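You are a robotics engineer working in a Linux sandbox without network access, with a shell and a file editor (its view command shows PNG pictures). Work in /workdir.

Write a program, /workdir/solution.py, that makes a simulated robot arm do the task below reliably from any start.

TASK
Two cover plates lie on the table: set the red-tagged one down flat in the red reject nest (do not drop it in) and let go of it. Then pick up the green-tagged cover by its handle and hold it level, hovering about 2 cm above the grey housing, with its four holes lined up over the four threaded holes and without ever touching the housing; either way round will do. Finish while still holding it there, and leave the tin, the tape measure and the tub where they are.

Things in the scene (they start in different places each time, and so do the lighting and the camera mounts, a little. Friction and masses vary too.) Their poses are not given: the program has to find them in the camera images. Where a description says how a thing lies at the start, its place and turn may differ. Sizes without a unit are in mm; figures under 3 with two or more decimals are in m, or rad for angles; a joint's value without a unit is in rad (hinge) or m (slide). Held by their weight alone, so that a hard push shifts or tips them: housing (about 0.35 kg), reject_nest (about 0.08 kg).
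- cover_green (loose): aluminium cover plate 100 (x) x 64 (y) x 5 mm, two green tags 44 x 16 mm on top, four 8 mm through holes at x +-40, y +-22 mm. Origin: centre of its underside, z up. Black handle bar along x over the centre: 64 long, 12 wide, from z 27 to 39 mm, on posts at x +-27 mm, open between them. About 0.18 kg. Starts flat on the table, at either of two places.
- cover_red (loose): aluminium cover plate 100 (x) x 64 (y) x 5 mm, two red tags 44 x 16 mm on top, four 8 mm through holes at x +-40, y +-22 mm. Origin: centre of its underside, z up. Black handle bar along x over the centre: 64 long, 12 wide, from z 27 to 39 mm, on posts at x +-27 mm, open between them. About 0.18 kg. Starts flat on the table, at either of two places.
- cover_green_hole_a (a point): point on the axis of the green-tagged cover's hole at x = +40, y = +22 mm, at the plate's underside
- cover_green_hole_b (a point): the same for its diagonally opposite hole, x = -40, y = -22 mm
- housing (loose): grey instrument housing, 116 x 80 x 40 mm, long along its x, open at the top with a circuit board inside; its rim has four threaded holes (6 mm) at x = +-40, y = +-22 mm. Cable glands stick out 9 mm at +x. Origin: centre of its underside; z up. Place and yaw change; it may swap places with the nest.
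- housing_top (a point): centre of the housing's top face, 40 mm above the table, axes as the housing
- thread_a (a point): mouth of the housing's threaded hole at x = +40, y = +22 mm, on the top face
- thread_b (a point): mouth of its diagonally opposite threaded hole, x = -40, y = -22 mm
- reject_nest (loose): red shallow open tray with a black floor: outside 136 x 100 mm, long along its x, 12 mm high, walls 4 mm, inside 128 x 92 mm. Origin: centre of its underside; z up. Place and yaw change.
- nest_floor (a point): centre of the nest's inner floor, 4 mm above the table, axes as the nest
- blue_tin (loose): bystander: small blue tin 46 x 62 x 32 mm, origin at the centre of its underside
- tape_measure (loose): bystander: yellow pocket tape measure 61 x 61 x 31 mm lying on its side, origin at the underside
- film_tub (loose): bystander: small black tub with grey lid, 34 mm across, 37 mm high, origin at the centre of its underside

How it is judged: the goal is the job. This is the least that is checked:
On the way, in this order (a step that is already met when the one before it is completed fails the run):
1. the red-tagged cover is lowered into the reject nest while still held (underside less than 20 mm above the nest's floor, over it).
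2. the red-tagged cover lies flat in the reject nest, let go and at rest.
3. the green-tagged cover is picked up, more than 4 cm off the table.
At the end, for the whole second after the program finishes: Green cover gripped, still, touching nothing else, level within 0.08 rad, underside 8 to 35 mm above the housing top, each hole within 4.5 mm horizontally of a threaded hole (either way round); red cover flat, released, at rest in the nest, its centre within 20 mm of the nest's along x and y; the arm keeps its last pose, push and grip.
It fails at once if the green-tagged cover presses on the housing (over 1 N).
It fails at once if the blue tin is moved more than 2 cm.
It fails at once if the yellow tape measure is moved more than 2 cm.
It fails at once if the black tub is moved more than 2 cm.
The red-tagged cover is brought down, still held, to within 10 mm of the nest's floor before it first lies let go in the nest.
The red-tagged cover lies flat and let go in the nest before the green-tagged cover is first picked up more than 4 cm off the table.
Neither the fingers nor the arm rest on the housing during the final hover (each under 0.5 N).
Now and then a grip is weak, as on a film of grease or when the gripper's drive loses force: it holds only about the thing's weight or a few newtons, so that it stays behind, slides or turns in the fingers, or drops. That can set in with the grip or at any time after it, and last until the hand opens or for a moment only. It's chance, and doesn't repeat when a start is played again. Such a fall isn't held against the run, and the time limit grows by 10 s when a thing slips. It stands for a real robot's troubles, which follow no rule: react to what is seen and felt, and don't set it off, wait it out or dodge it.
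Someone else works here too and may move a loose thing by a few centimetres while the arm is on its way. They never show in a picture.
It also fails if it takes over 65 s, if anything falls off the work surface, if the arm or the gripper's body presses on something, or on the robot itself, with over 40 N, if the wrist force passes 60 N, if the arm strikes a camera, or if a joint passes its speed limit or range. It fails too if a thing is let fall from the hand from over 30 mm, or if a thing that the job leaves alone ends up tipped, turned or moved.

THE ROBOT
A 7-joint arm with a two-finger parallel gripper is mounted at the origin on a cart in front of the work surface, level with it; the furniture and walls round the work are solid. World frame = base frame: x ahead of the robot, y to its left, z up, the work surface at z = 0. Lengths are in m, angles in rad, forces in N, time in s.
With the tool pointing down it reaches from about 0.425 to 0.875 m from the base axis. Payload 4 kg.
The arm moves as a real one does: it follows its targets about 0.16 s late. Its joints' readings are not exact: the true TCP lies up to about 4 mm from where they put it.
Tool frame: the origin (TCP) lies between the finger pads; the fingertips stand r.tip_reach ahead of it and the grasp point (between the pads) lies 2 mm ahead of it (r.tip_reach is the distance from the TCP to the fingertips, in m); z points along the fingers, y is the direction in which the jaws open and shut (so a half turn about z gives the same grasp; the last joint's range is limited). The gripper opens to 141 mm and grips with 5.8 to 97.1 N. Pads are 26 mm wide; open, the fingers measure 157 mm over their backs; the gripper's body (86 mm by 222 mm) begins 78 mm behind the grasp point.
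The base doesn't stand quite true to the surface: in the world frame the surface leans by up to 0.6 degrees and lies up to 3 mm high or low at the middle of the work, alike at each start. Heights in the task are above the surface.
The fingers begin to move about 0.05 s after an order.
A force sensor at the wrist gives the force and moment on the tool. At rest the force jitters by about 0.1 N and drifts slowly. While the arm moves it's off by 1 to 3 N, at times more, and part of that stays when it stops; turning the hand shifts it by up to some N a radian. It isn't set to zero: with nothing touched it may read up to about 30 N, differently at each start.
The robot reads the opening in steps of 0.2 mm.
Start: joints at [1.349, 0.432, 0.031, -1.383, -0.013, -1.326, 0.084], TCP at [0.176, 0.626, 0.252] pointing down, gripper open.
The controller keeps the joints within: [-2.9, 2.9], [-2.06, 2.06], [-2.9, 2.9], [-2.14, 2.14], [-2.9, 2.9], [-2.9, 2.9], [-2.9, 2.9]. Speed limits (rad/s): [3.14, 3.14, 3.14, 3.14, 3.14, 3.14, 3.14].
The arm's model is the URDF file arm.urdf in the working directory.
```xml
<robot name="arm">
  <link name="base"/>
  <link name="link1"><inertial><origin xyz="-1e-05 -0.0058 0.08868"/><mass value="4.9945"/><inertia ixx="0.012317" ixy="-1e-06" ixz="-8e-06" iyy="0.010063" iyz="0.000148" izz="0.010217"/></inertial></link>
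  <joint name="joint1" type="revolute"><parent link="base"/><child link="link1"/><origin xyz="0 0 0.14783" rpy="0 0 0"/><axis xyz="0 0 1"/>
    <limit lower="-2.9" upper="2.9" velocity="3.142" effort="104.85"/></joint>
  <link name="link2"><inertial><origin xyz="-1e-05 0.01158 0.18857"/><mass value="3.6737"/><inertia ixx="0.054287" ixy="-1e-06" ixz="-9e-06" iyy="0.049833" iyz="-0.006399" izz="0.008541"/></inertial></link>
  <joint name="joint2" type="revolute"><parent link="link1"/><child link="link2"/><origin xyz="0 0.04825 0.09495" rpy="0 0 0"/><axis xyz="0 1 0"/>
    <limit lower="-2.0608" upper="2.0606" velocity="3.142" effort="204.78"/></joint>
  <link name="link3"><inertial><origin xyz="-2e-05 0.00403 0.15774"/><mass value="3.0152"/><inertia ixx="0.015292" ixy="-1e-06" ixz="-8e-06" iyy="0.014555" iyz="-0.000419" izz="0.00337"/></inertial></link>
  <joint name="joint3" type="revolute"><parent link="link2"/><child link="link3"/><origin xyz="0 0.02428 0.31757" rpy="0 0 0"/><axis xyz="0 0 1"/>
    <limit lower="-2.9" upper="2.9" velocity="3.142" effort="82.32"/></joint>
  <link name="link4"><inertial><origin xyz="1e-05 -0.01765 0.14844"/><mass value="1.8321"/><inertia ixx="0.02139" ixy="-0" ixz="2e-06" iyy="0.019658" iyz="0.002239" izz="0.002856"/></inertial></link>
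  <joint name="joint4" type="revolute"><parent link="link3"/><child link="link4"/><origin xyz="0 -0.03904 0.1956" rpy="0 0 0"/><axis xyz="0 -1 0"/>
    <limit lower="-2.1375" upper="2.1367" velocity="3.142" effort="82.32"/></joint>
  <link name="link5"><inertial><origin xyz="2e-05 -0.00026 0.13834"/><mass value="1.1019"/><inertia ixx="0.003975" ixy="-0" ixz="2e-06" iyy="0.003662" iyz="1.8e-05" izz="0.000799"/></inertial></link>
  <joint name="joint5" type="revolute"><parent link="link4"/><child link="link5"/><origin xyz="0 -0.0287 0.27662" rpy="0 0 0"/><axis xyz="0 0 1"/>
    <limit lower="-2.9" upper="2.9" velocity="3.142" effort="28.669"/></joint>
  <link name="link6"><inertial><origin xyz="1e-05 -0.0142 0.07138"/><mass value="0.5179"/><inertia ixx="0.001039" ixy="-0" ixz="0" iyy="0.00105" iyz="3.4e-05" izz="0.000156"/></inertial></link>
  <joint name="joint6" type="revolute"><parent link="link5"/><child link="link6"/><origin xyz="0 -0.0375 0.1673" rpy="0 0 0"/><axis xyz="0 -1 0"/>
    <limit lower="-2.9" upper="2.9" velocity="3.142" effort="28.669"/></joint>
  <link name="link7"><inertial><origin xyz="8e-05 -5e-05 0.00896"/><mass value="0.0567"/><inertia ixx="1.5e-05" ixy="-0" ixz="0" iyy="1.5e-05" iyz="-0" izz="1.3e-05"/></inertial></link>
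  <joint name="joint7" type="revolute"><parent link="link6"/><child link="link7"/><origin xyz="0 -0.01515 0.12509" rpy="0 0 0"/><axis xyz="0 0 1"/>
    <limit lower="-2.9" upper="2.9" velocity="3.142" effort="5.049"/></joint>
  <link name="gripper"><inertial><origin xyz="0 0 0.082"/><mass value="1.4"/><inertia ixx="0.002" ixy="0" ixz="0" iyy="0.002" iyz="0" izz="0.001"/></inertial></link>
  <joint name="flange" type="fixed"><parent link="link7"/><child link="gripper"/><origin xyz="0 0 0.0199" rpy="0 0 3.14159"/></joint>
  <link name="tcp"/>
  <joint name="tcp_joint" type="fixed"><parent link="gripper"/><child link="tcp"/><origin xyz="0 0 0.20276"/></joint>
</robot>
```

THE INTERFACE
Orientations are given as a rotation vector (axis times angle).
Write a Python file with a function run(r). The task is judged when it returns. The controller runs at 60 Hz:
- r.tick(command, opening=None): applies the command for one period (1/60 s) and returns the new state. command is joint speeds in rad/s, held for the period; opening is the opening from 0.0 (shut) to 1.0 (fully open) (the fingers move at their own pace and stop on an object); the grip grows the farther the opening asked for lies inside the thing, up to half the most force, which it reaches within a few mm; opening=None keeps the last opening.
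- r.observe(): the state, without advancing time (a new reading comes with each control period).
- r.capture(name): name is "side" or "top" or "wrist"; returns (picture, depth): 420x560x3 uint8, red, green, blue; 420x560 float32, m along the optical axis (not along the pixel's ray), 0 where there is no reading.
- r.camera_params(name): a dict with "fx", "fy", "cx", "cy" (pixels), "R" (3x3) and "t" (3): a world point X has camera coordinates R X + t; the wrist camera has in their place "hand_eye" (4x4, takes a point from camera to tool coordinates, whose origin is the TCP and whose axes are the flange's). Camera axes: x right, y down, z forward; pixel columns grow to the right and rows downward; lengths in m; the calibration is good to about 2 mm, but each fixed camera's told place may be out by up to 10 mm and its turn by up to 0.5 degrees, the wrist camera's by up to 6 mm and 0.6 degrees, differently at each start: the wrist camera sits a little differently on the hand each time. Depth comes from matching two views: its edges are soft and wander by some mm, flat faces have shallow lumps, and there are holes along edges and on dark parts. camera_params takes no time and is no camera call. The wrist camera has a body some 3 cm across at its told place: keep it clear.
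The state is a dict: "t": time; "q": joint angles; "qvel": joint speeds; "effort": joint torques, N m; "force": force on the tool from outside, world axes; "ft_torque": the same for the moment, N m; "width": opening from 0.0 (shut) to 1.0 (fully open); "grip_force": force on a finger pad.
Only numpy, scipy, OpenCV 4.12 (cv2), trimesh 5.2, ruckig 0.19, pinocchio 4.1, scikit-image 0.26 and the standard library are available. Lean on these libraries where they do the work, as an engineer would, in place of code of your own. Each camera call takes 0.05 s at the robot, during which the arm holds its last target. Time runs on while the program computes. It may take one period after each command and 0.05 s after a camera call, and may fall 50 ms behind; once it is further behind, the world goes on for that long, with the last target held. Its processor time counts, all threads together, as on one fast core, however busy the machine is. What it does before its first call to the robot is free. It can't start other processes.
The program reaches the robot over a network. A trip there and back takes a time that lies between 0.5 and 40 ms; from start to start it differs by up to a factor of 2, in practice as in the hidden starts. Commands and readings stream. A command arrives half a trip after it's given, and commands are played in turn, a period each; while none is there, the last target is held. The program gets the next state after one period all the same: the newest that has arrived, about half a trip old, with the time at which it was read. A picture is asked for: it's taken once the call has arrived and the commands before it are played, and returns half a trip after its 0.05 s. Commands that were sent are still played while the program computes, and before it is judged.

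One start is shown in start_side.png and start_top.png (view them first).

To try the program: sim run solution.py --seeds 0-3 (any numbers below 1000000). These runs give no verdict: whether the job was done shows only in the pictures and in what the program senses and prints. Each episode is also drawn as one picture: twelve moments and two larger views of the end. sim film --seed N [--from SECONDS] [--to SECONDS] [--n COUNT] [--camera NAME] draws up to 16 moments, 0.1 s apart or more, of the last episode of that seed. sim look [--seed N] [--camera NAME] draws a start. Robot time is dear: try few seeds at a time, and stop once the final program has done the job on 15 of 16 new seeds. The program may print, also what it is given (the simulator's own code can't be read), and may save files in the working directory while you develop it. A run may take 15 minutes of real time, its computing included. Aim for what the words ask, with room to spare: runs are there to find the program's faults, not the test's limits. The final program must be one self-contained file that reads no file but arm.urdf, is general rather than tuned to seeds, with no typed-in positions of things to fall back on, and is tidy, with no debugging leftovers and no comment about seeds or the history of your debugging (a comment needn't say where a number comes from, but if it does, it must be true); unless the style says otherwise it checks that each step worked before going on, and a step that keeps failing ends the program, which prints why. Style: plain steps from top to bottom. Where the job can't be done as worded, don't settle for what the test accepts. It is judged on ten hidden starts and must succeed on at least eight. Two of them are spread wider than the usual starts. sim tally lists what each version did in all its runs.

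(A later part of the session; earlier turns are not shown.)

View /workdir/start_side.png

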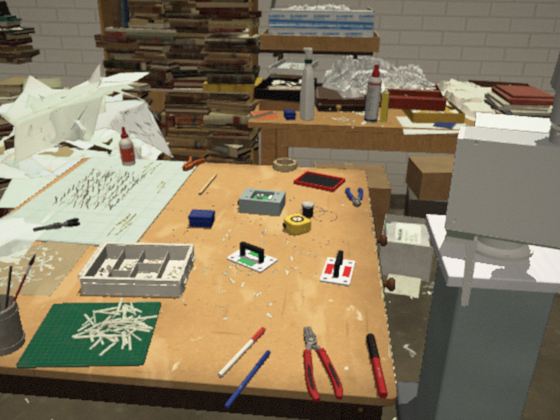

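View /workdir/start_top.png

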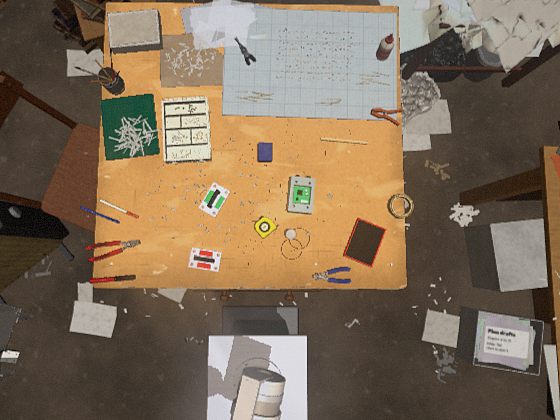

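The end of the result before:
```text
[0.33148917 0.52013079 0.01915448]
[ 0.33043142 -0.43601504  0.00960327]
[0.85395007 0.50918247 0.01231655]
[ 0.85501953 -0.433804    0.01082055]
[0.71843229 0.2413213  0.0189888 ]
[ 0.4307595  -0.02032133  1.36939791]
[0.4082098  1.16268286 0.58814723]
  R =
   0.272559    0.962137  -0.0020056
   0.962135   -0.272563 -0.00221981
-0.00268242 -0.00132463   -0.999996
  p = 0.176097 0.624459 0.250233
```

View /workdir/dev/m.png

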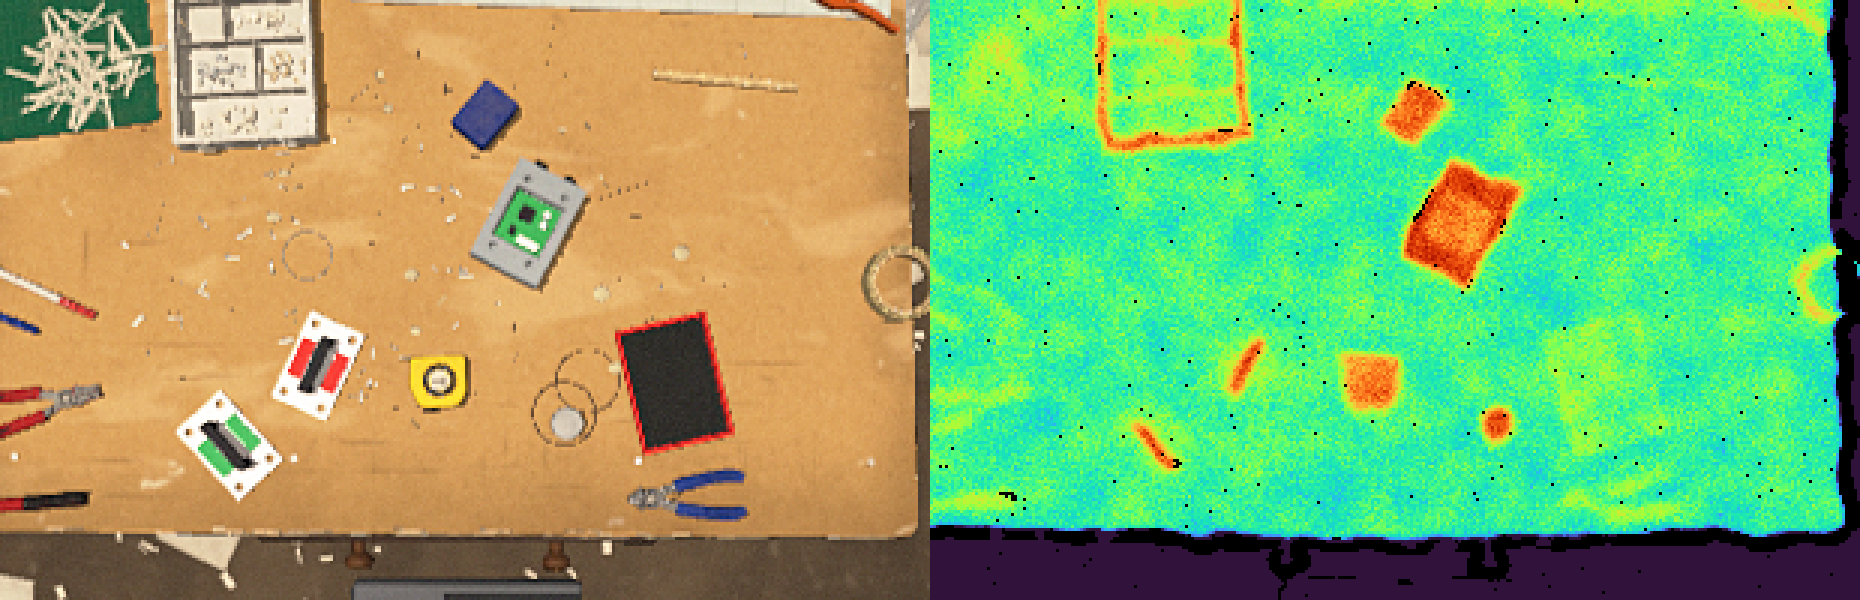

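```bash
cd /workdir; cat > dev/base.py <<'E'
import cv2
import numpy as np
import pinocchio as pin
from scipy.spatial.transform import Rotation
cv2.setNumThreads(1)
DT=1/60
def wrap(a,period=2*np.pi): return (a+period/2)%period-period/2
def pose(p,yaw=0.):
    T=np.eye(4);T[:3,:3]=Rotation.from_euler('z',yaw).as_matrix();T[:3,3]=p;return T
DOWN=np.diag([1.,-1,-1,1])
def yaw_of(T): return np.arctan2(T[1,0],T[0,0])
def apply(T,p): return p@T[:3,:3].T+T[:3,3]
class Arm:
    def __init__(s,r):
        s.r=r;s.m=pin.buildModelFromUrdf('arm.urdf');s.d=s.m.createData();s.f=s.m.getFrameId('tcp')
        s.s=r.observe();s.q=s.s['q'].copy();s.log=[]
    def fk(s,q):
        pin.framesForwardKinematics(s.m,s.d,q);return s.d.oMf[s.f].homogeneous.copy()
    def ik(s,T,q):
        for _ in range(3):
            C=s.fk(q);e=np.r_[T[:3,3]-C[:3,3],pin.log3(T[:3,:3]@C[:3,:3].T)]
            J=pin.computeFrameJacobian(s.m,s.d,q,s.f,pin.LOCAL_WORLD_ALIGNED);J[:,2]=0
            q=q+J.T@np.linalg.solve(J@J.T+1e-5*np.eye(6),e)
        return np.clip(q,s.m.lowerPositionLimit+.03,s.m.upperPositionLimit-.03)
    def tick(s,q=None,o=None):
        v=np.zeros(7) if q is None else np.clip((q-s.q)/DT,-2.5,2.5)
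        s.q=s.q+v*DT;s.s=s.r.tick(v,o);s.log.append(dict(s.s,qc=s.q))
    def wait(s,t,o=None):
        for _ in range(int(t/DT)): s.tick(None,o)
    def move(s,T,v=.3,o=None):
        A=s.fk(s.q);dp=T[:3,3]-A[:3,3];w=pin.log3(T[:3,:3]@A[:3,:3].T)
        n=int(max(np.linalg.norm(dp)/v,np.linalg.norm(w)/.9,.6)/DT)
        for i in range(1,n+1):
            u=i/n;u=u**3*(10-15*u+6*u*u);B=np.eye(4);B[:3,3]=A[:3,3]+u*dp;B[:3,:3]=pin.exp3(u*w)@A[:3,:3]
            s.tick(s.ik(B,s.q),o)
        s.wait(.5)
class View:
    def __init__(s,im,D,p,tcp):
        s.im,s.D,s.tcp=im,D,tcp
        s.K=np.array([[p['fx'],0,p['cx']],[0,p['fy'],p['cy']],[0,0,1]])
        if 'R' in p: s.E=np.eye(4);s.E[:3,:3]=p['R'];s.E[:3,3]=p['t']
        else: s.E=np.linalg.inv(tcp@p['hand_eye'])
        h,sa,v=cv2.split(cv2.cvtColor(im.astype('f4')/255,cv2.COLOR_RGB2HSV))
        s.c=dict(red=((h<14)|(h>335))&(sa>.45)&(v>.25),green=(h>85)&(h<170)&(sa>.25)&(v>.2),dark=(v<.36),pale=(sa<.25)&(v>.33))
def cover(c): return [(c,.005,[(0,20,44,14),(0,-20,44,14)]),('dark',.039,[(0,0,60,10)]),('pale',.005,[(42,0,14,60),(-42,0,14,60)])]
LOOK=dict(red=cover('red'),green=cover('green'),
 nest=[('dark',.004,[(0,0,120,84)]),('red',.012,[(66,0,4,100),(-66,0,4,100),(0,48,136,4),(0,-48,136,4)])],
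 housing=[('pale',.04,[(46,0,22,78),(-46,0,22,78),(0,34,114,10),(0,-34,114,10)]),('green',.028,[(0,0,54,42)])])
def search(v,name,c,half,step=.0025):
    n=int(half/step);k=int(.09/step);g=np.arange(-k,k+1)*step*1000;X,Y=np.meshgrid(g,g)
    maps=[]
    for col,z,_ in LOOK[name]:
        H=v.K@v.E[:3]@np.array([[step,0,c[0]-n*step],[0,step,c[1]-n*step],[0,0,z],[0,0,1]])
        maps.append(cv2.warpPerspective(v.c[col].astype('f4'),H,(2*n+1,)*2,flags=cv2.INTER_LINEAR|cv2.WARP_INVERSE_MAP))
    best=(-1,)
    for a in np.arange(0,np.pi,np.pi/36):
        x=X*np.cos(a)+Y*np.sin(a);y=Y*np.cos(a)-X*np.sin(a);S=1
        for m,(_,_,rs) in zip(maps,LOOK[name]):
            K=np.any([(abs(x-a0)<=w/2)&(abs(y-b0)<=h/2) for a0,b0,w,h in rs],0).astype('f4')
            S=S*cv2.filter2D(m,-1,K/K.sum(),borderType=cv2.BORDER_CONSTANT)
        _,sc,_,(i,j)=cv2.minMaxLoc(S)
        if sc>best[0]: best=(sc,pose([c[0]+(i-n)*step,c[1]+(j-n)*step,0],a))
    return max(best[0],0)**(1/len(maps)),best[1]
E
cat dev/base.py > dev/p1.py; cat >> dev/p1.py <<'E'
import pickle,time
def run(r):
    a=Arm(r);rec={}
    def cap(tag,n='wrist'):
        im,D=r.capture(n);x=(im,D,r.camera_params(n),a.fk(r.observe()['q']));rec[tag]=x;print(tag,a.s['t'],a.s['width'],a.s['grip_force'],a.s['force'],x[3][:3,3]-a.fk(a.q)[:3,3]);return View(*x)
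    def hand(T,z,back=0):
        az=np.arctan2(T[1,3],T[0,3]);y=az+wrap(yaw_of(T)-az,np.pi)
        return pose([T[0,3],T[1,3],z],y)@pose([-back,0,0])@DOWN
    v=cap('top','top');P={}
    for n in LOOK:
        t=time.process_time();sc,P[n]=search(v,n,(.55,0),.5);print(n,sc,P[n][:2,3],yaw_of(P[n]),time.process_time()-t)
    def look(tag,n):
        sc,P[n]=search(cap(tag),n,P[n][:2,3],.15,.002);print(n,sc,P[n][:2,3],yaw_of(P[n]))
    for c,dst,z in(('red','nest',.036),('green','housing',.093)):
        a.move(hand(P[c],.16),o=.45);look(c+'1',c)
        a.move(hand(P[c],.075));look(c+'2',c)
        a.move(hand(P[c],.033));cap(c+'3');a.wait(1,0);cap(c+'4')
        a.move(hand(P[c],.13));cap(c+'5')
        a.move(hand(P[dst],.13,.12));look(dst+'1',dst)
        a.move(hand(P[dst],.13));cap(dst+'2')
        a.move(hand(P[dst],z),.05);cap(dst+'3')
        if c=='red':
            a.wait(.7,.45);a.move(hand(P[dst],.16));cap('done')
    pickle.dump((rec,a.log),open('/workdir/dev/r_%d.pkl'%(time.time()*1000),'wb'))
E
sim run dev/p1.py --seeds 6; ls dev pics
```

```text
seed 6: ran (29.96 s, 3.88 s of it while the program computed)
  peaks (forces smoothed over 0.04 s; joint_speed as a share of its limit): {'wrist_N': 7.23, 'joint_speed': 0.54}
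  printed:
    top 0.0 1.0006831767719897 0.0 [-2.59168061  7.0159567   0.75632849] [ 1.78821662e-06 -2.21748608e-05 -3.39168720e-05]
    red 0.8688307202678904 [0.4725 0.2975] 1.9198621771937623 1.2148484259999999
    green 0.8731281201657062 [0.625 0.145] 0.34906585039886584 1.143791692
    nest 0.892957777755223 [ 0.6525 -0.16  ] 2.96705972839036 0.7639874290000002
    housing 0.8440178340094341 [ 0.51  -0.005] 2.96705972839036 0.7674204529999997
    red1 4.9417 0.4503842869342442 0.0 [-3.65173083  7.2717357   0.8347835 ] [0.00056207 0.00086749 0.00136643]
    red 0.913515262246991 [0.4745 0.2955] 1.9198621771937623
    red2 6.2667 0.4503842869342442 0.0 [-3.57292799  7.49936556  1.06815518] [0.00183448 0.00147153 0.00212046]
    red 0.9021880665832832 [0.4745 0.2975] 1.9198621771937623
    red3 7.55 0.4503842869342442 0.0 [-3.60772864  6.82246307  1.11189759] [0.00201806 0.00107719 0.00183762]
    red4 8.6083 0.0830059777967549 48.54646146297455 [-3.55922285  7.15392164  0.52592501] [0.00168479 0.00081383 0.0016221 ]
    red5 9.7583 0.0830059777967549 48.54658126831055 [-3.47403022  6.90442421 -0.96891479] [0.00123745 0.00083727 0.00136688]
    nest1 12.625 0.0830059777967549 48.546388149261475 [-2.01620486  5.01813928 -0.85951749] [ 0.00176228 -0.00039668  0.00192936]
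    nest 0.870512045374339 [ 0.6425 -0.156 ] 2.96705972839036
    nest2 13.9 0.0830059777967549 48.54632377624512 [-2.15571265  4.98547978 -0.84248788] [ 0.00155274 -0.00030936  0.00220758]
    nest3 16.3167 0.0830059777967549 48.54727327823639 [-3.10934954  6.50937207  7.69345851] [ 0.00204936 -0.00036504  0.00384869]
    done 18.1667 0.4503842869342442 0.0 [-2.22006368  5.05851847  0.71931063] [ 1.21412883e-03 -3.98202671e-05  1.39500137e-03]
    green1 19.7167 0.4503842869342442 0.0 [-1.82672197  6.12083937  1.56808592] [ 0.00201647 -0.00202263  0.00219651]
    green 0.9206369480446731 [0.617 0.143] 0.34906585039886584
    green2 21.0917 0.4503842869342442 0.0 [-1.92886604  6.15467857  0.99191226] [0.00209667 0.00025623 0.002303  ]
    green 0.9084569339674615 [0.617 0.143] 0.34906585039886584
    green3 22.4917 0.4503842869342442 0.0 [-2.29051991  6.49790866  1.12147428] [0.00217121 0.00019488 0.00204581]
    green4 23.5417 0.0830059777967549 48.54981601238251 [-2.44810705  6.46183977  1.56695334] [0.00203508 0.00035411 0.00192897]
    green5 24.6917 0.0830059777967549 48.550121784210205 [-2.03018518  5.93133045 -1.03407845] [0.00134211 0.000528   0.00142487]
    housing1 26.0917 0.0830059777967549 48.55013608932495 [-2.21556625  5.2225777  -1.22961701] [0.00182565 0.00450378 0.00172445]
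    housing 0.839717411918237 [ 0.504 -0.003] 2.96705972839036
    housing2 27.325 0.0830059777967549 48.54990363121033 [-2.20909004  5.33528248 -0.06884973] [ 0.00181505 -0.00185181  0.00193816]
    housing3 28.6083 0.0830059777967549 48.54998230934143 [-1.85056761  5.50404938 -1.10444199] [ 0.00212818 -0.00020924  0.00185695]
seed 6 drawn, picture: /workdir/pics/film_2_6.png
1 run
dev:
a.py
base.py
m.png
p0.py
p1.py
r_1799188551389.pkl
s_1799188425982.pkl

pics:
film_2_6.png
look_1.png
look_2.png
look_3.png
look_4.png
look_5.png
look_6.png
look_7.png
```

```bash
cd /workdir; cat > dev/a.py <<'E'
import pickle,glob,numpy as np,cv2
rec,log=pickle.load(open(glob.glob('dev/r_*.pkl')[0],'rb'))
k='red1 red2 red5 nest1 nest3 done green2 green4 green5 housing1 housing2 housing3'.split()
im=[rec[i][0][:320,:,::-1] for i in k]
cv2.imwrite('dev/m.png',np.vstack([np.hstack(im[i:i+3]) for i in range(0,12,3)]))
o=[]
for i in('housing1','housing3'):
    D=rec[i][1];c=cv2.applyColorMap((np.clip((D-.15)/.22,0,1)*255).astype('u1'),cv2.COLORMAP_TURBO);c[D==0]=0
    o.append(np.hstack([rec[i][0][:320,100:420,::-1],c[:320,100:420]]))
cv2.imwrite('dev/n.png',cv2.resize(np.vstack(o),None,fx=2.5,fy=2.5,interpolation=cv2.INTER_CUBIC))
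np.set_printoptions(precision=4,suppress=True,linewidth=200)
for s in log[::4]:
    if 23.4<s['t']<28.7 or 15.2<s['t']<16: print(round(s['t'],2),s['force'].round(1),s['ft_torque'].round(3),s['q']-s['qc'],abs(s['qvel']).max().round(3))
E
python dev/a.py
```

View /workdir/dev/m.png

View /workdir/dev/n.png

View /workdir/pics/film_2_6.png

```text
15.22 [-1.4  5.6 -1.1] [ 0.113  0.101 -0.183] [ 0.0034 -0.0135 -0.0034  0.014   0.0008 -0.0251 -0.002 ] 0.158
15.28 [-2.   5.7 -1.6] [ 0.122  0.093 -0.195] [ 0.0034 -0.0125 -0.0033  0.013   0.0008 -0.0231 -0.0019] 0.148
15.35 [-2.1  5.3 -0.8] [ 0.128  0.099 -0.184] [ 0.0034 -0.0112 -0.0033  0.0119  0.0006 -0.0208 -0.0019] 0.133
15.42 [-1.7  6.  -1.1] [ 0.131  0.094 -0.198] [ 0.0034 -0.0097 -0.0033  0.0108  0.0006 -0.0182 -0.0018] 0.117
15.48 [-2.8  5.3 -1.8] [ 0.131  0.105 -0.199] [ 0.0033 -0.0082 -0.0033  0.0096  0.0005 -0.0155 -0.0017] 0.1
15.55 [-2.2  5.5 -1.6] [ 0.129  0.114 -0.195] [ 0.0034 -0.0065 -0.0033  0.0086  0.0004 -0.0127 -0.0016] 0.082
15.62 [-2.   5.6 -1.4] [ 0.121  0.097 -0.19 ] [ 0.0034 -0.0049 -0.0033  0.0076  0.0003 -0.01   -0.0015] 0.064
15.68 [-1.7  5.8 -1.1] [ 0.128  0.1   -0.195] [ 0.0034 -0.0033 -0.0033  0.0067  0.0002 -0.0076 -0.0015] 0.047
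15.75 [-2.2  6.3  1.5] [ 0.153  0.071 -0.209] [ 0.0034 -0.0022 -0.0033  0.0064  0.     -0.0063 -0.0014] 0.017
15.82 [-2.4  6.3  5.1] [ 0.15   0.052 -0.2  ] [ 0.0039 -0.0021 -0.0036  0.0064 -0.0005 -0.0062 -0.0014] 0.01
15.88 [-2.4  6.1  6.6] [ 0.136  0.11  -0.212] [ 0.0044 -0.0019 -0.0039  0.0065 -0.0007 -0.0063 -0.0012] 0.003
15.95 [-3.1  6.4  7.6] [ 0.214  0.217 -0.219] [ 0.0044 -0.0019 -0.004   0.0065 -0.0008 -0.0062 -0.0011] 0.002
23.41 [-2.4  6.5  1.4] [ 0.144  0.097 -0.144] [ 0.0036 -0.     -0.0038  0.0049 -0.0002 -0.0023 -0.002 ] 0.0
23.48 [-2.4  6.4  1.5] [ 0.142  0.097 -0.156] [ 0.0036 -0.     -0.0037  0.0049 -0.0002 -0.0024 -0.002 ] 0.004
23.54 [-2.4  6.5  1.6] [ 0.167  0.124 -0.147] [ 0.0033 -0.     -0.0035  0.0049 -0.0002 -0.0024 -0.002 ] 0.003
23.66 [-2.4  6.4  1.7] [ 0.102  0.099 -0.145] [ 0.0033  0.0014 -0.0034  0.0042 -0.0004 -0.0004 -0.0019] 0.001
23.73 [-2.4  6.3  1.6] [ 0.105  0.096 -0.143] [ 0.0033  0.0092 -0.0035  0.0002 -0.0009  0.0115 -0.0015] 0.001
23.79 [ 0.6  7.  -1.5] [ 0.206 -0.311 -0.153] [ 0.0032  0.0248 -0.0034 -0.0086 -0.002   0.0355 -0.0007] 0.088
23.86 [-3.4  6.8 -4. ] [ 0.177  0.088 -0.131] [ 0.0033  0.041  -0.0031 -0.0215 -0.0031  0.0544  0.0004] 0.392
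23.93 [-2.9  5.9 -2.5] [ 0.092  0.18  -0.135] [ 0.0033  0.0496 -0.0031 -0.031  -0.0045  0.0664  0.0015] 0.375
23.99 [-1.5  6.8 -2.3] [ 0.154  0.067 -0.145] [ 0.0034  0.0501 -0.0031 -0.0346 -0.0049  0.074   0.0021] 0.442
24.06 [-0.8  6.1 -0.9] [ 0.146  0.061 -0.128] [ 0.0034  0.0429 -0.0032 -0.0321 -0.0046  0.0699  0.0017] 0.439
24.12 [-1.   5.4  0.9] [ 0.153  0.071 -0.13 ] [ 0.0034  0.0309 -0.0032 -0.0233 -0.0042  0.0517  0.0012] 0.427
24.19 [-2.   6.1  1.1] [ 0.15   0.051 -0.133] [ 0.0034  0.0183 -0.0032 -0.0126 -0.0036  0.0298  0.0006] 0.29
24.26 [-1.8  5.7  0.3] [ 0.137  0.068 -0.128] [ 0.0035  0.0101 -0.0032 -0.005  -0.0027  0.0145 -0.    ] 0.172
24.32 [-1.7  6.1  0.1] [ 0.163  0.055 -0.113] [ 0.0034  0.0058 -0.0032 -0.001  -0.0017  0.0061 -0.0004] 0.087
24.39 [-1.5  5.9 -0.4] [ 0.134  0.065 -0.125] [ 0.0034  0.0038 -0.0032  0.0009 -0.0011  0.0019 -0.0007] 0.042
24.46 [-2.4  5.8 -1. ] [ 0.138  0.068 -0.125] [ 0.0034  0.0027 -0.0032  0.0021 -0.0008 -0.0001 -0.0009] 0.019
24.52 [-2.   5.8 -1. ] [ 0.146  0.071 -0.129] [ 0.0034  0.002  -0.0032  0.0028 -0.0005 -0.0011 -0.001 ] 0.011
24.59 [-1.7  5.8 -1. ] [ 0.147  0.074 -0.13 ] [ 0.0034  0.0014 -0.0032  0.0034 -0.0004 -0.0016 -0.0011] 0.007
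24.66 [-1.8  6.1 -1.1] [ 0.136  0.071 -0.13 ] [ 0.0034  0.001  -0.0032  0.0039 -0.0003 -0.0019 -0.0011] 0.006
24.77 [-2.1  6.  -1. ] [ 0.131  0.072 -0.13 ] [ 0.0034  0.0007 -0.0032  0.0047 -0.0002 -0.0023 -0.0014] 0.003
24.84 [-2.   6.1 -1.2] [ 0.133  0.079 -0.138] [ 0.0047  0.006  -0.0032  0.0137 -0.0003 -0.0057 -0.0071] 0.006
24.91 [-0.1  6.9 -1.3] [ 0.24  -0.089 -0.127] [ 0.0085  0.0218 -0.0031  0.0415 -0.0006 -0.0162 -0.0242] 0.068
24.98 [ 1.2  6.8 -0.4] [ 0.239 -0.204 -0.13 ] [ 0.0154  0.0457 -0.0031  0.0819 -0.0016 -0.0301 -0.0482] 0.28
25.04 [-0.2  7.2 -0.9] [ 0.255 -0.185 -0.135] [ 0.0252  0.0735 -0.0031  0.1238 -0.0024 -0.0441 -0.0766] 0.55
25.11 [ 1.3  9.3 -0.3] [ 0.233 -0.192 -0.146] [ 0.0374  0.0991 -0.0029  0.1597 -0.0034 -0.0544 -0.103 ] 0.818
25.18 [ 1.6  9.6 -0.7] [ 0.311 -0.136 -0.142] [ 0.0465  0.1179 -0.0026  0.1827 -0.0034 -0.0585 -0.1205] 1.03
25.24 [-0.8  6.8 -1.7] [ 0.204 -0.053 -0.153] [ 0.0528  0.1267 -0.0028  0.1889 -0.0047 -0.0562 -0.125 ] 1.152
25.31 [-0.9  5.9  1.3] [ 0.149  0.073 -0.168] [ 0.0564  0.1243 -0.0028  0.1785 -0.0049 -0.0487 -0.1178] 1.168
25.38 [-2.   5.4  0. ] [ 0.142  0.087 -0.182] [ 0.0547  0.1107 -0.0029  0.1481 -0.0046 -0.0399 -0.1001] 1.072
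25.44 [-7.1  6.7 -1.3] [ 0.072  0.648 -0.179] [ 0.0456  0.0879 -0.0041  0.0828 -0.0032 -0.0348 -0.0758] 0.82
25.51 [-5.  -1.1 -2. ] [-0.582  0.555 -0.204] [ 0.0329  0.0597 -0.0098  0.0423 -0.0031 -0.0273 -0.0482] 0.554
25.57 [-3.2  4.3 -0.7] [ 0.08   0.277 -0.194] [ 0.0219  0.0322 -0.0094  0.0237 -0.0017 -0.0188 -0.0271] 0.373
25.64 [-3.   5.  -0.5] [ 0.077  0.212 -0.197] [ 0.0125  0.0134 -0.0094  0.0157 -0.0012 -0.0133 -0.0136] 0.194
25.71 [-2.6  4.6 -0.5] [ 0.006  0.213 -0.19 ] [ 0.0072  0.0048 -0.0092  0.0114 -0.001  -0.0092 -0.0067] 0.079
25.77 [-2.1  5.3 -0.6] [ 0.09   0.21  -0.171] [ 0.0051  0.0017 -0.0077  0.0089 -0.0002 -0.0068 -0.0034] 0.031
25.84 [-1.7  5.3 -0.7] [ 0.09   0.206 -0.178] [ 0.0042  0.0007 -0.006   0.0075 -0.0001 -0.0054 -0.002 ] 0.03
25.91 [-1.8  5.  -0.8] [ 0.097  0.207 -0.179] [ 0.0037  0.0005 -0.0035  0.0065 -0.     -0.0044 -0.0015] 0.045
25.98 [-2.1  4.9 -0.6] [ 0.073  0.212 -0.182] [ 0.0035  0.0006 -0.      0.0059 -0.     -0.0038 -0.0012] 0.029
26.04 [-2.3  5.5 -0.4] [ 0.107  0.206 -0.177] [ 0.0066  0.0005 -0.0001  0.0057  0.0001 -0.0034 -0.0012] 0.039
26.24 [-1.7  5.3 -0.9] [ 0.11   0.204 -0.17 ] [ 0.0066  0.0004 -0.0001  0.005   0.0004 -0.0027 -0.0013] 0.027
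26.31 [-2.2  5.3 -1. ] [ 0.103  0.205 -0.175] [ 0.0069 -0.0041 -0.0008  0.0013  0.0004 -0.0021  0.0006] 0.018
26.38 [-2.2  5.7 -1.3] [ 0.12   0.215 -0.182] [ 0.0124 -0.0207 -0.0014 -0.0129  0.0006  0.0003  0.0073] 0.022
26.44 [-4.7  6.  -1.1] [ 0.156  0.488 -0.178] [ 0.0224 -0.0465 -0.0021 -0.0368  0.0015  0.0054  0.0165] 0.155
26.51 [-4.   6.  -0.3] [ 0.155  0.385 -0.178] [ 0.0299 -0.0693 -0.0023 -0.0585  0.0028  0.0122  0.0235] 0.322
26.57 [-2.8  5.7 -0.5] [ 0.163  0.298 -0.189] [ 0.0332 -0.0829 -0.0025 -0.0731  0.0046  0.0184  0.0268] 0.459
26.64 [-1.7  6.3 -1.6] [ 0.147  0.207 -0.187] [ 0.0317 -0.0833 -0.0025 -0.0762  0.0061  0.0219  0.0254] 0.532
26.71 [-1.6  6.  -0.6] [ 0.122  0.092 -0.176] [ 0.0259 -0.0702 -0.0025 -0.0654  0.0058  0.0212  0.0203] 0.514
26.77 [-1.1  6.2  0.3] [ 0.156  0.096 -0.196] [ 0.0163 -0.0481 -0.0024 -0.0445  0.0049  0.0194  0.0133] 0.413
26.84 [-1.   5.1  0.1] [ 0.141 -0.108 -0.21 ] [ 0.0045 -0.0263 -0.0029 -0.0223  0.0034  0.0151  0.007 ] 0.275
26.91 [-1.6  4.  -1.2] [-0.029  0.046 -0.21 ] [ 0.0006 -0.0132 -0.007  -0.0093  0.0016  0.0081  0.003 ] 0.137
26.98 [-1.8  4.6 -1.4] [ 0.008  0.072 -0.194] [-0.0005 -0.0067 -0.0066 -0.0028  0.0012  0.0037  0.0009] 0.068
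27.04 [-1.7  8.  -1. ] [ 0.491  0.054 -0.193] [ 0.0006 -0.0037 -0.003   0.0006  0.0014  0.0015 -0.0004] 0.084
27.11 [-2.1  5.8 -0.8] [ 0.122  0.092 -0.181] [ 0.0054 -0.0024 -0.0031  0.0024  0.001   0.0001 -0.0007] 0.061
27.18 [-1.2  5.7 -0.8] [ 0.177  0.059 -0.181] [ 0.0064 -0.0016 -0.0031  0.0033  0.001  -0.0005 -0.0012] 0.022
27.24 [-2.1  5.3 -0.4] [ 0.122  0.108 -0.205] [ 0.0038 -0.0012 -0.0031  0.0039  0.0006 -0.0012 -0.0012] 0.039
27.31 [-1.9  5.4 -0.3] [ 0.132  0.096 -0.178] [ 0.0012 -0.0008 -0.0031  0.0041  0.0005 -0.0016 -0.0013] 0.039
27.43 [-2.2  6.2 -1.1] [ 0.185  0.123 -0.189] [ 0.0004 -0.0005 -0.0031  0.0046 -0.0001 -0.0025 -0.0014] 0.031
27.49 [-2.   5.6 -0.9] [ 0.157  0.084 -0.182] [ 0.0018 -0.0016 -0.0031  0.0058 -0.     -0.0049 -0.0014] 0.017
27.56 [-2.1  5.8 -0.6] [ 0.13   0.105 -0.193] [ 0.0027 -0.0043 -0.0031  0.0088  0.0001 -0.0111 -0.0016] 0.013
27.62 [-1.9  5.7 -0.5] [ 0.132  0.106 -0.192] [ 0.0031 -0.0082 -0.0031  0.0135  0.0004 -0.0207 -0.0019] 0.034
27.69 [-2.1  5.6 -0.6] [ 0.125  0.108 -0.202] [ 0.0032 -0.0122 -0.0031  0.0189  0.0008 -0.0303 -0.0022] 0.147
27.76 [-1.7  5.2 -0.6] [ 0.131  0.09  -0.2  ] [ 0.0031 -0.0153 -0.0031  0.0216  0.0011 -0.0324 -0.0026] 0.221
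27.82 [-1.1  5.8 -1.2] [ 0.14  -0.057 -0.204] [ 0.003  -0.0167 -0.0031  0.0216  0.0011 -0.0308 -0.003 ] 0.213
27.89 [-2.3  4.7 -1. ] [ 0.112  0.12  -0.195] [ 0.003  -0.016  -0.0031  0.0199  0.0011 -0.0301 -0.0031] 0.184
27.96 [-2.2  4.8 -1.3] [ 0.13   0.107 -0.205] [ 0.0029 -0.0134 -0.0031  0.0166  0.001  -0.0263 -0.0028] 0.17
28.02 [-1.3  5.4 -1.7] [ 0.128  0.103 -0.193] [ 0.0028 -0.0094 -0.0031  0.0129  0.0008 -0.0198 -0.0024] 0.145
28.09 [-2.2  5.9 -1. ] [ 0.113  0.099 -0.189] [ 0.0025 -0.0052 -0.0031  0.0094  0.0005 -0.0125 -0.002 ] 0.101
28.16 [-2.1  5.5 -0.8] [ 0.124  0.101 -0.189] [ 0.0021 -0.0023 -0.003   0.0072  0.0002 -0.0074 -0.0018] 0.056
28.23 [-1.8  5.5 -1. ] [ 0.12   0.088 -0.193] [ 0.0015 -0.001  -0.003   0.006   0.     -0.0046 -0.0016] 0.028
28.29 [-1.8  5.7 -0.7] [ 0.133  0.085 -0.205] [ 0.0009 -0.0005 -0.0031  0.0055 -0.     -0.0033 -0.0015] 0.013
28.36 [-1.7  5.7 -0.6] [ 0.128  0.09  -0.197] [ 0.0004 -0.0003 -0.0031  0.0053 -0.0001 -0.0027 -0.0014] 0.006
28.43 [-1.8  5.9 -0.9] [ 0.141  0.097 -0.191] [ 0.0009 -0.0002 -0.0033  0.0052 -0.0002 -0.0026 -0.0014] 0.01
28.49 [-1.7  5.8 -0.9] [ 0.143  0.089 -0.201] [ 0.0016 -0.0002 -0.0033  0.0051 -0.0002 -0.0024 -0.0014] 0.008
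28.56 [-1.9  5.8 -0.7] [ 0.126  0.094 -0.192] [ 0.0021 -0.0002 -0.0033  0.005  -0.0002 -0.0023 -0.0014] 0.008
```

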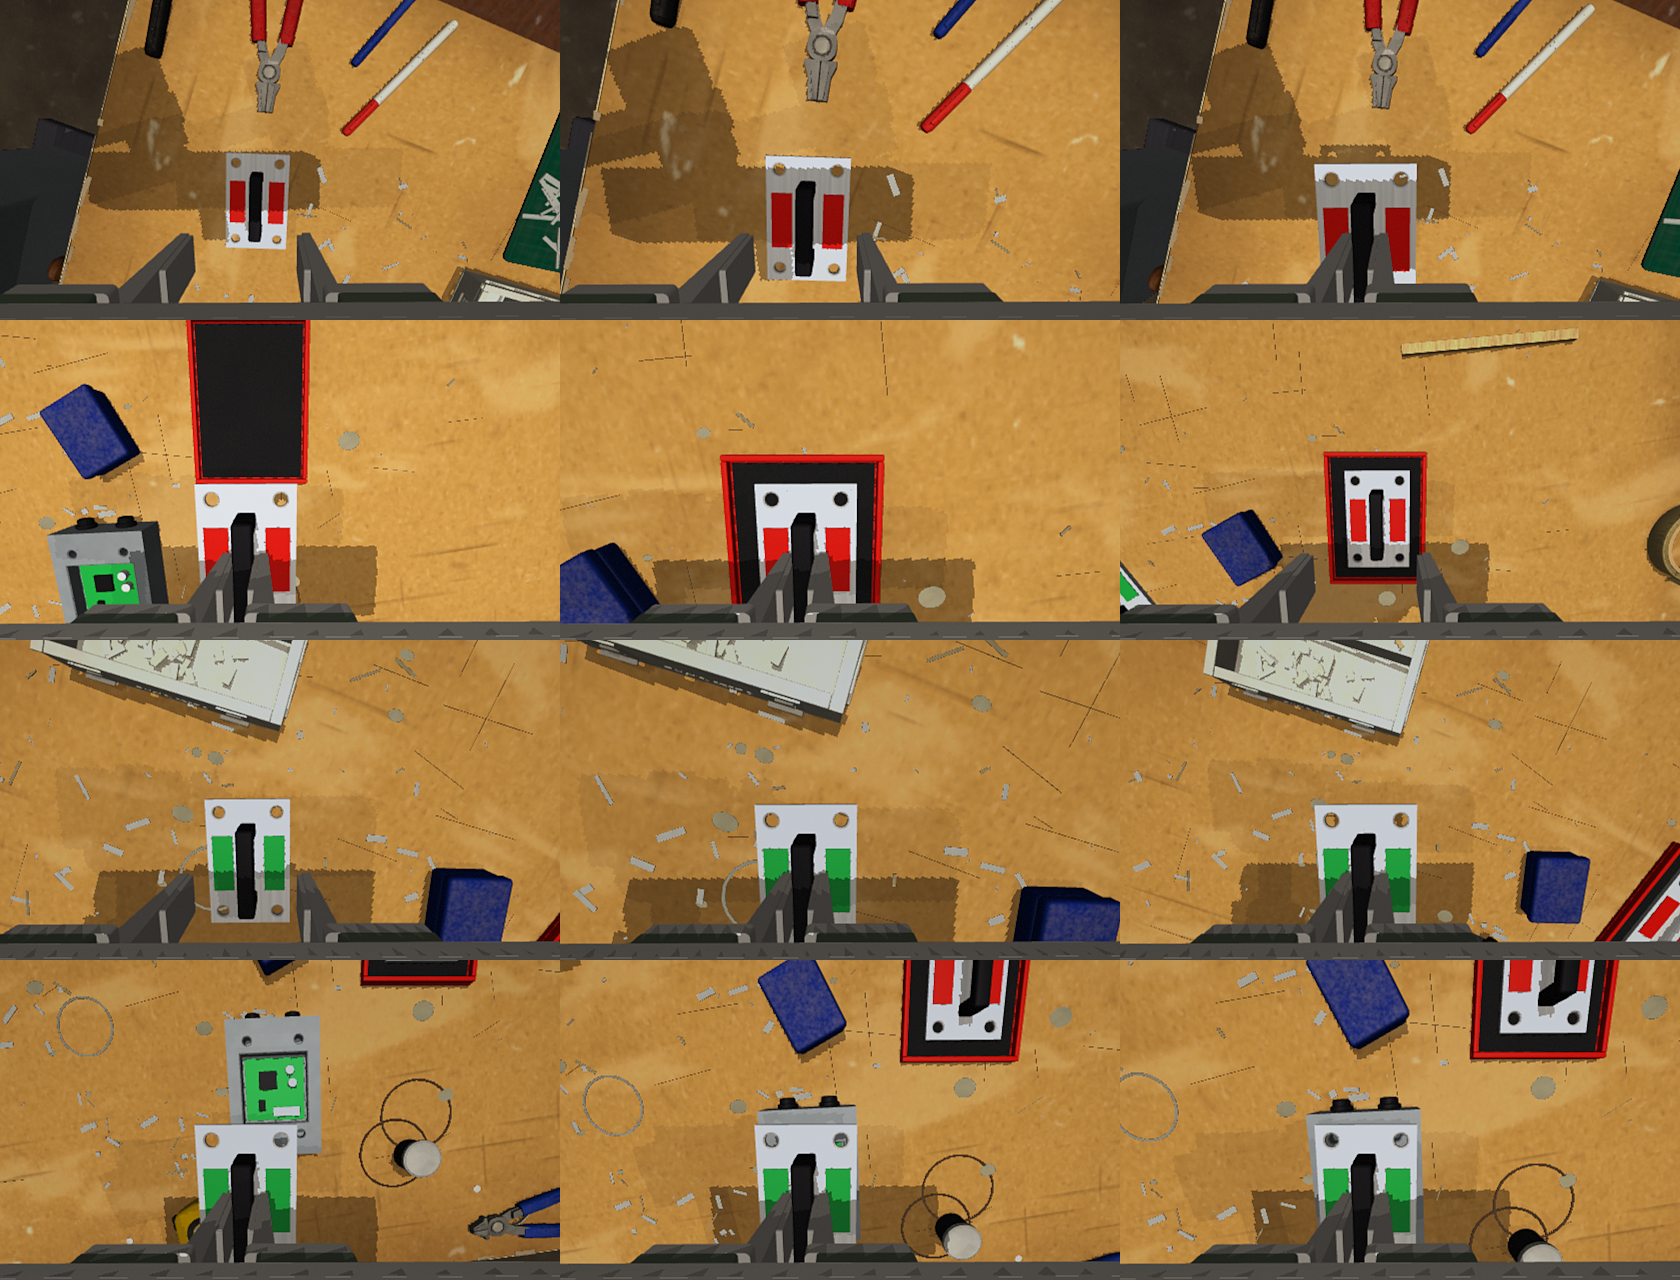

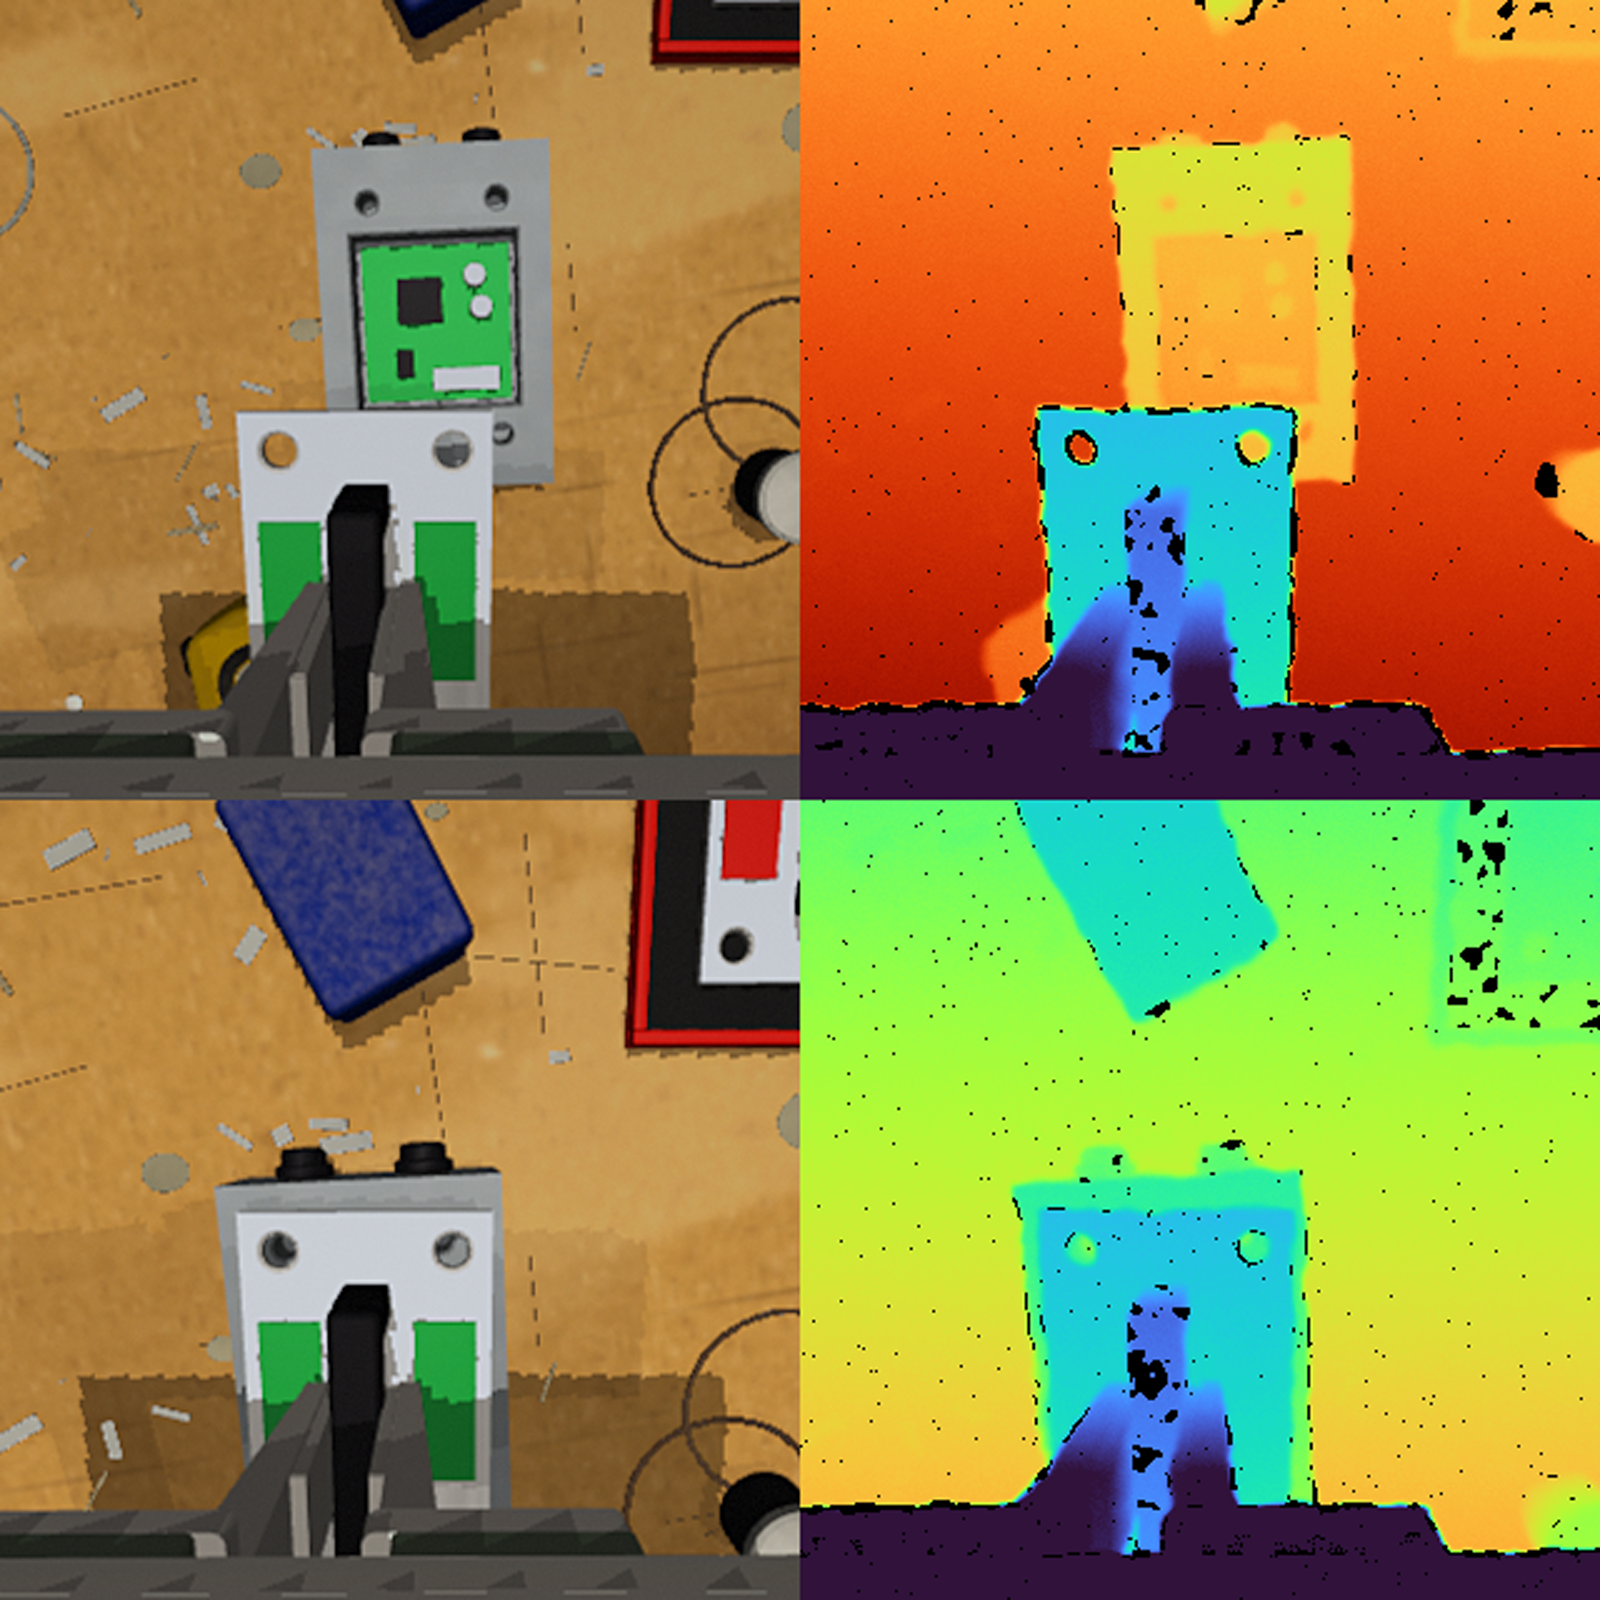

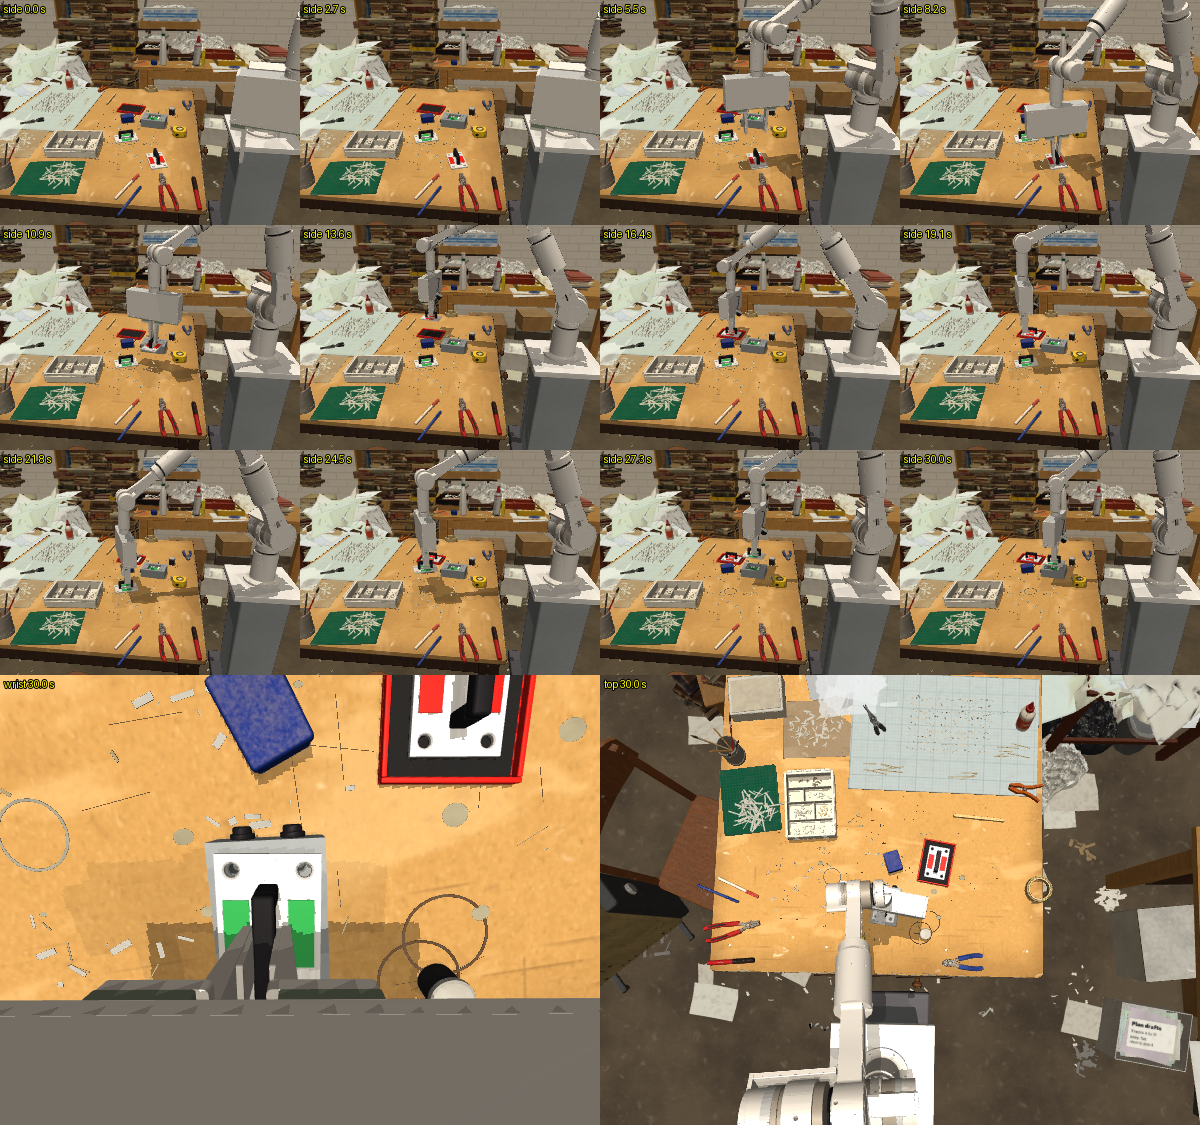

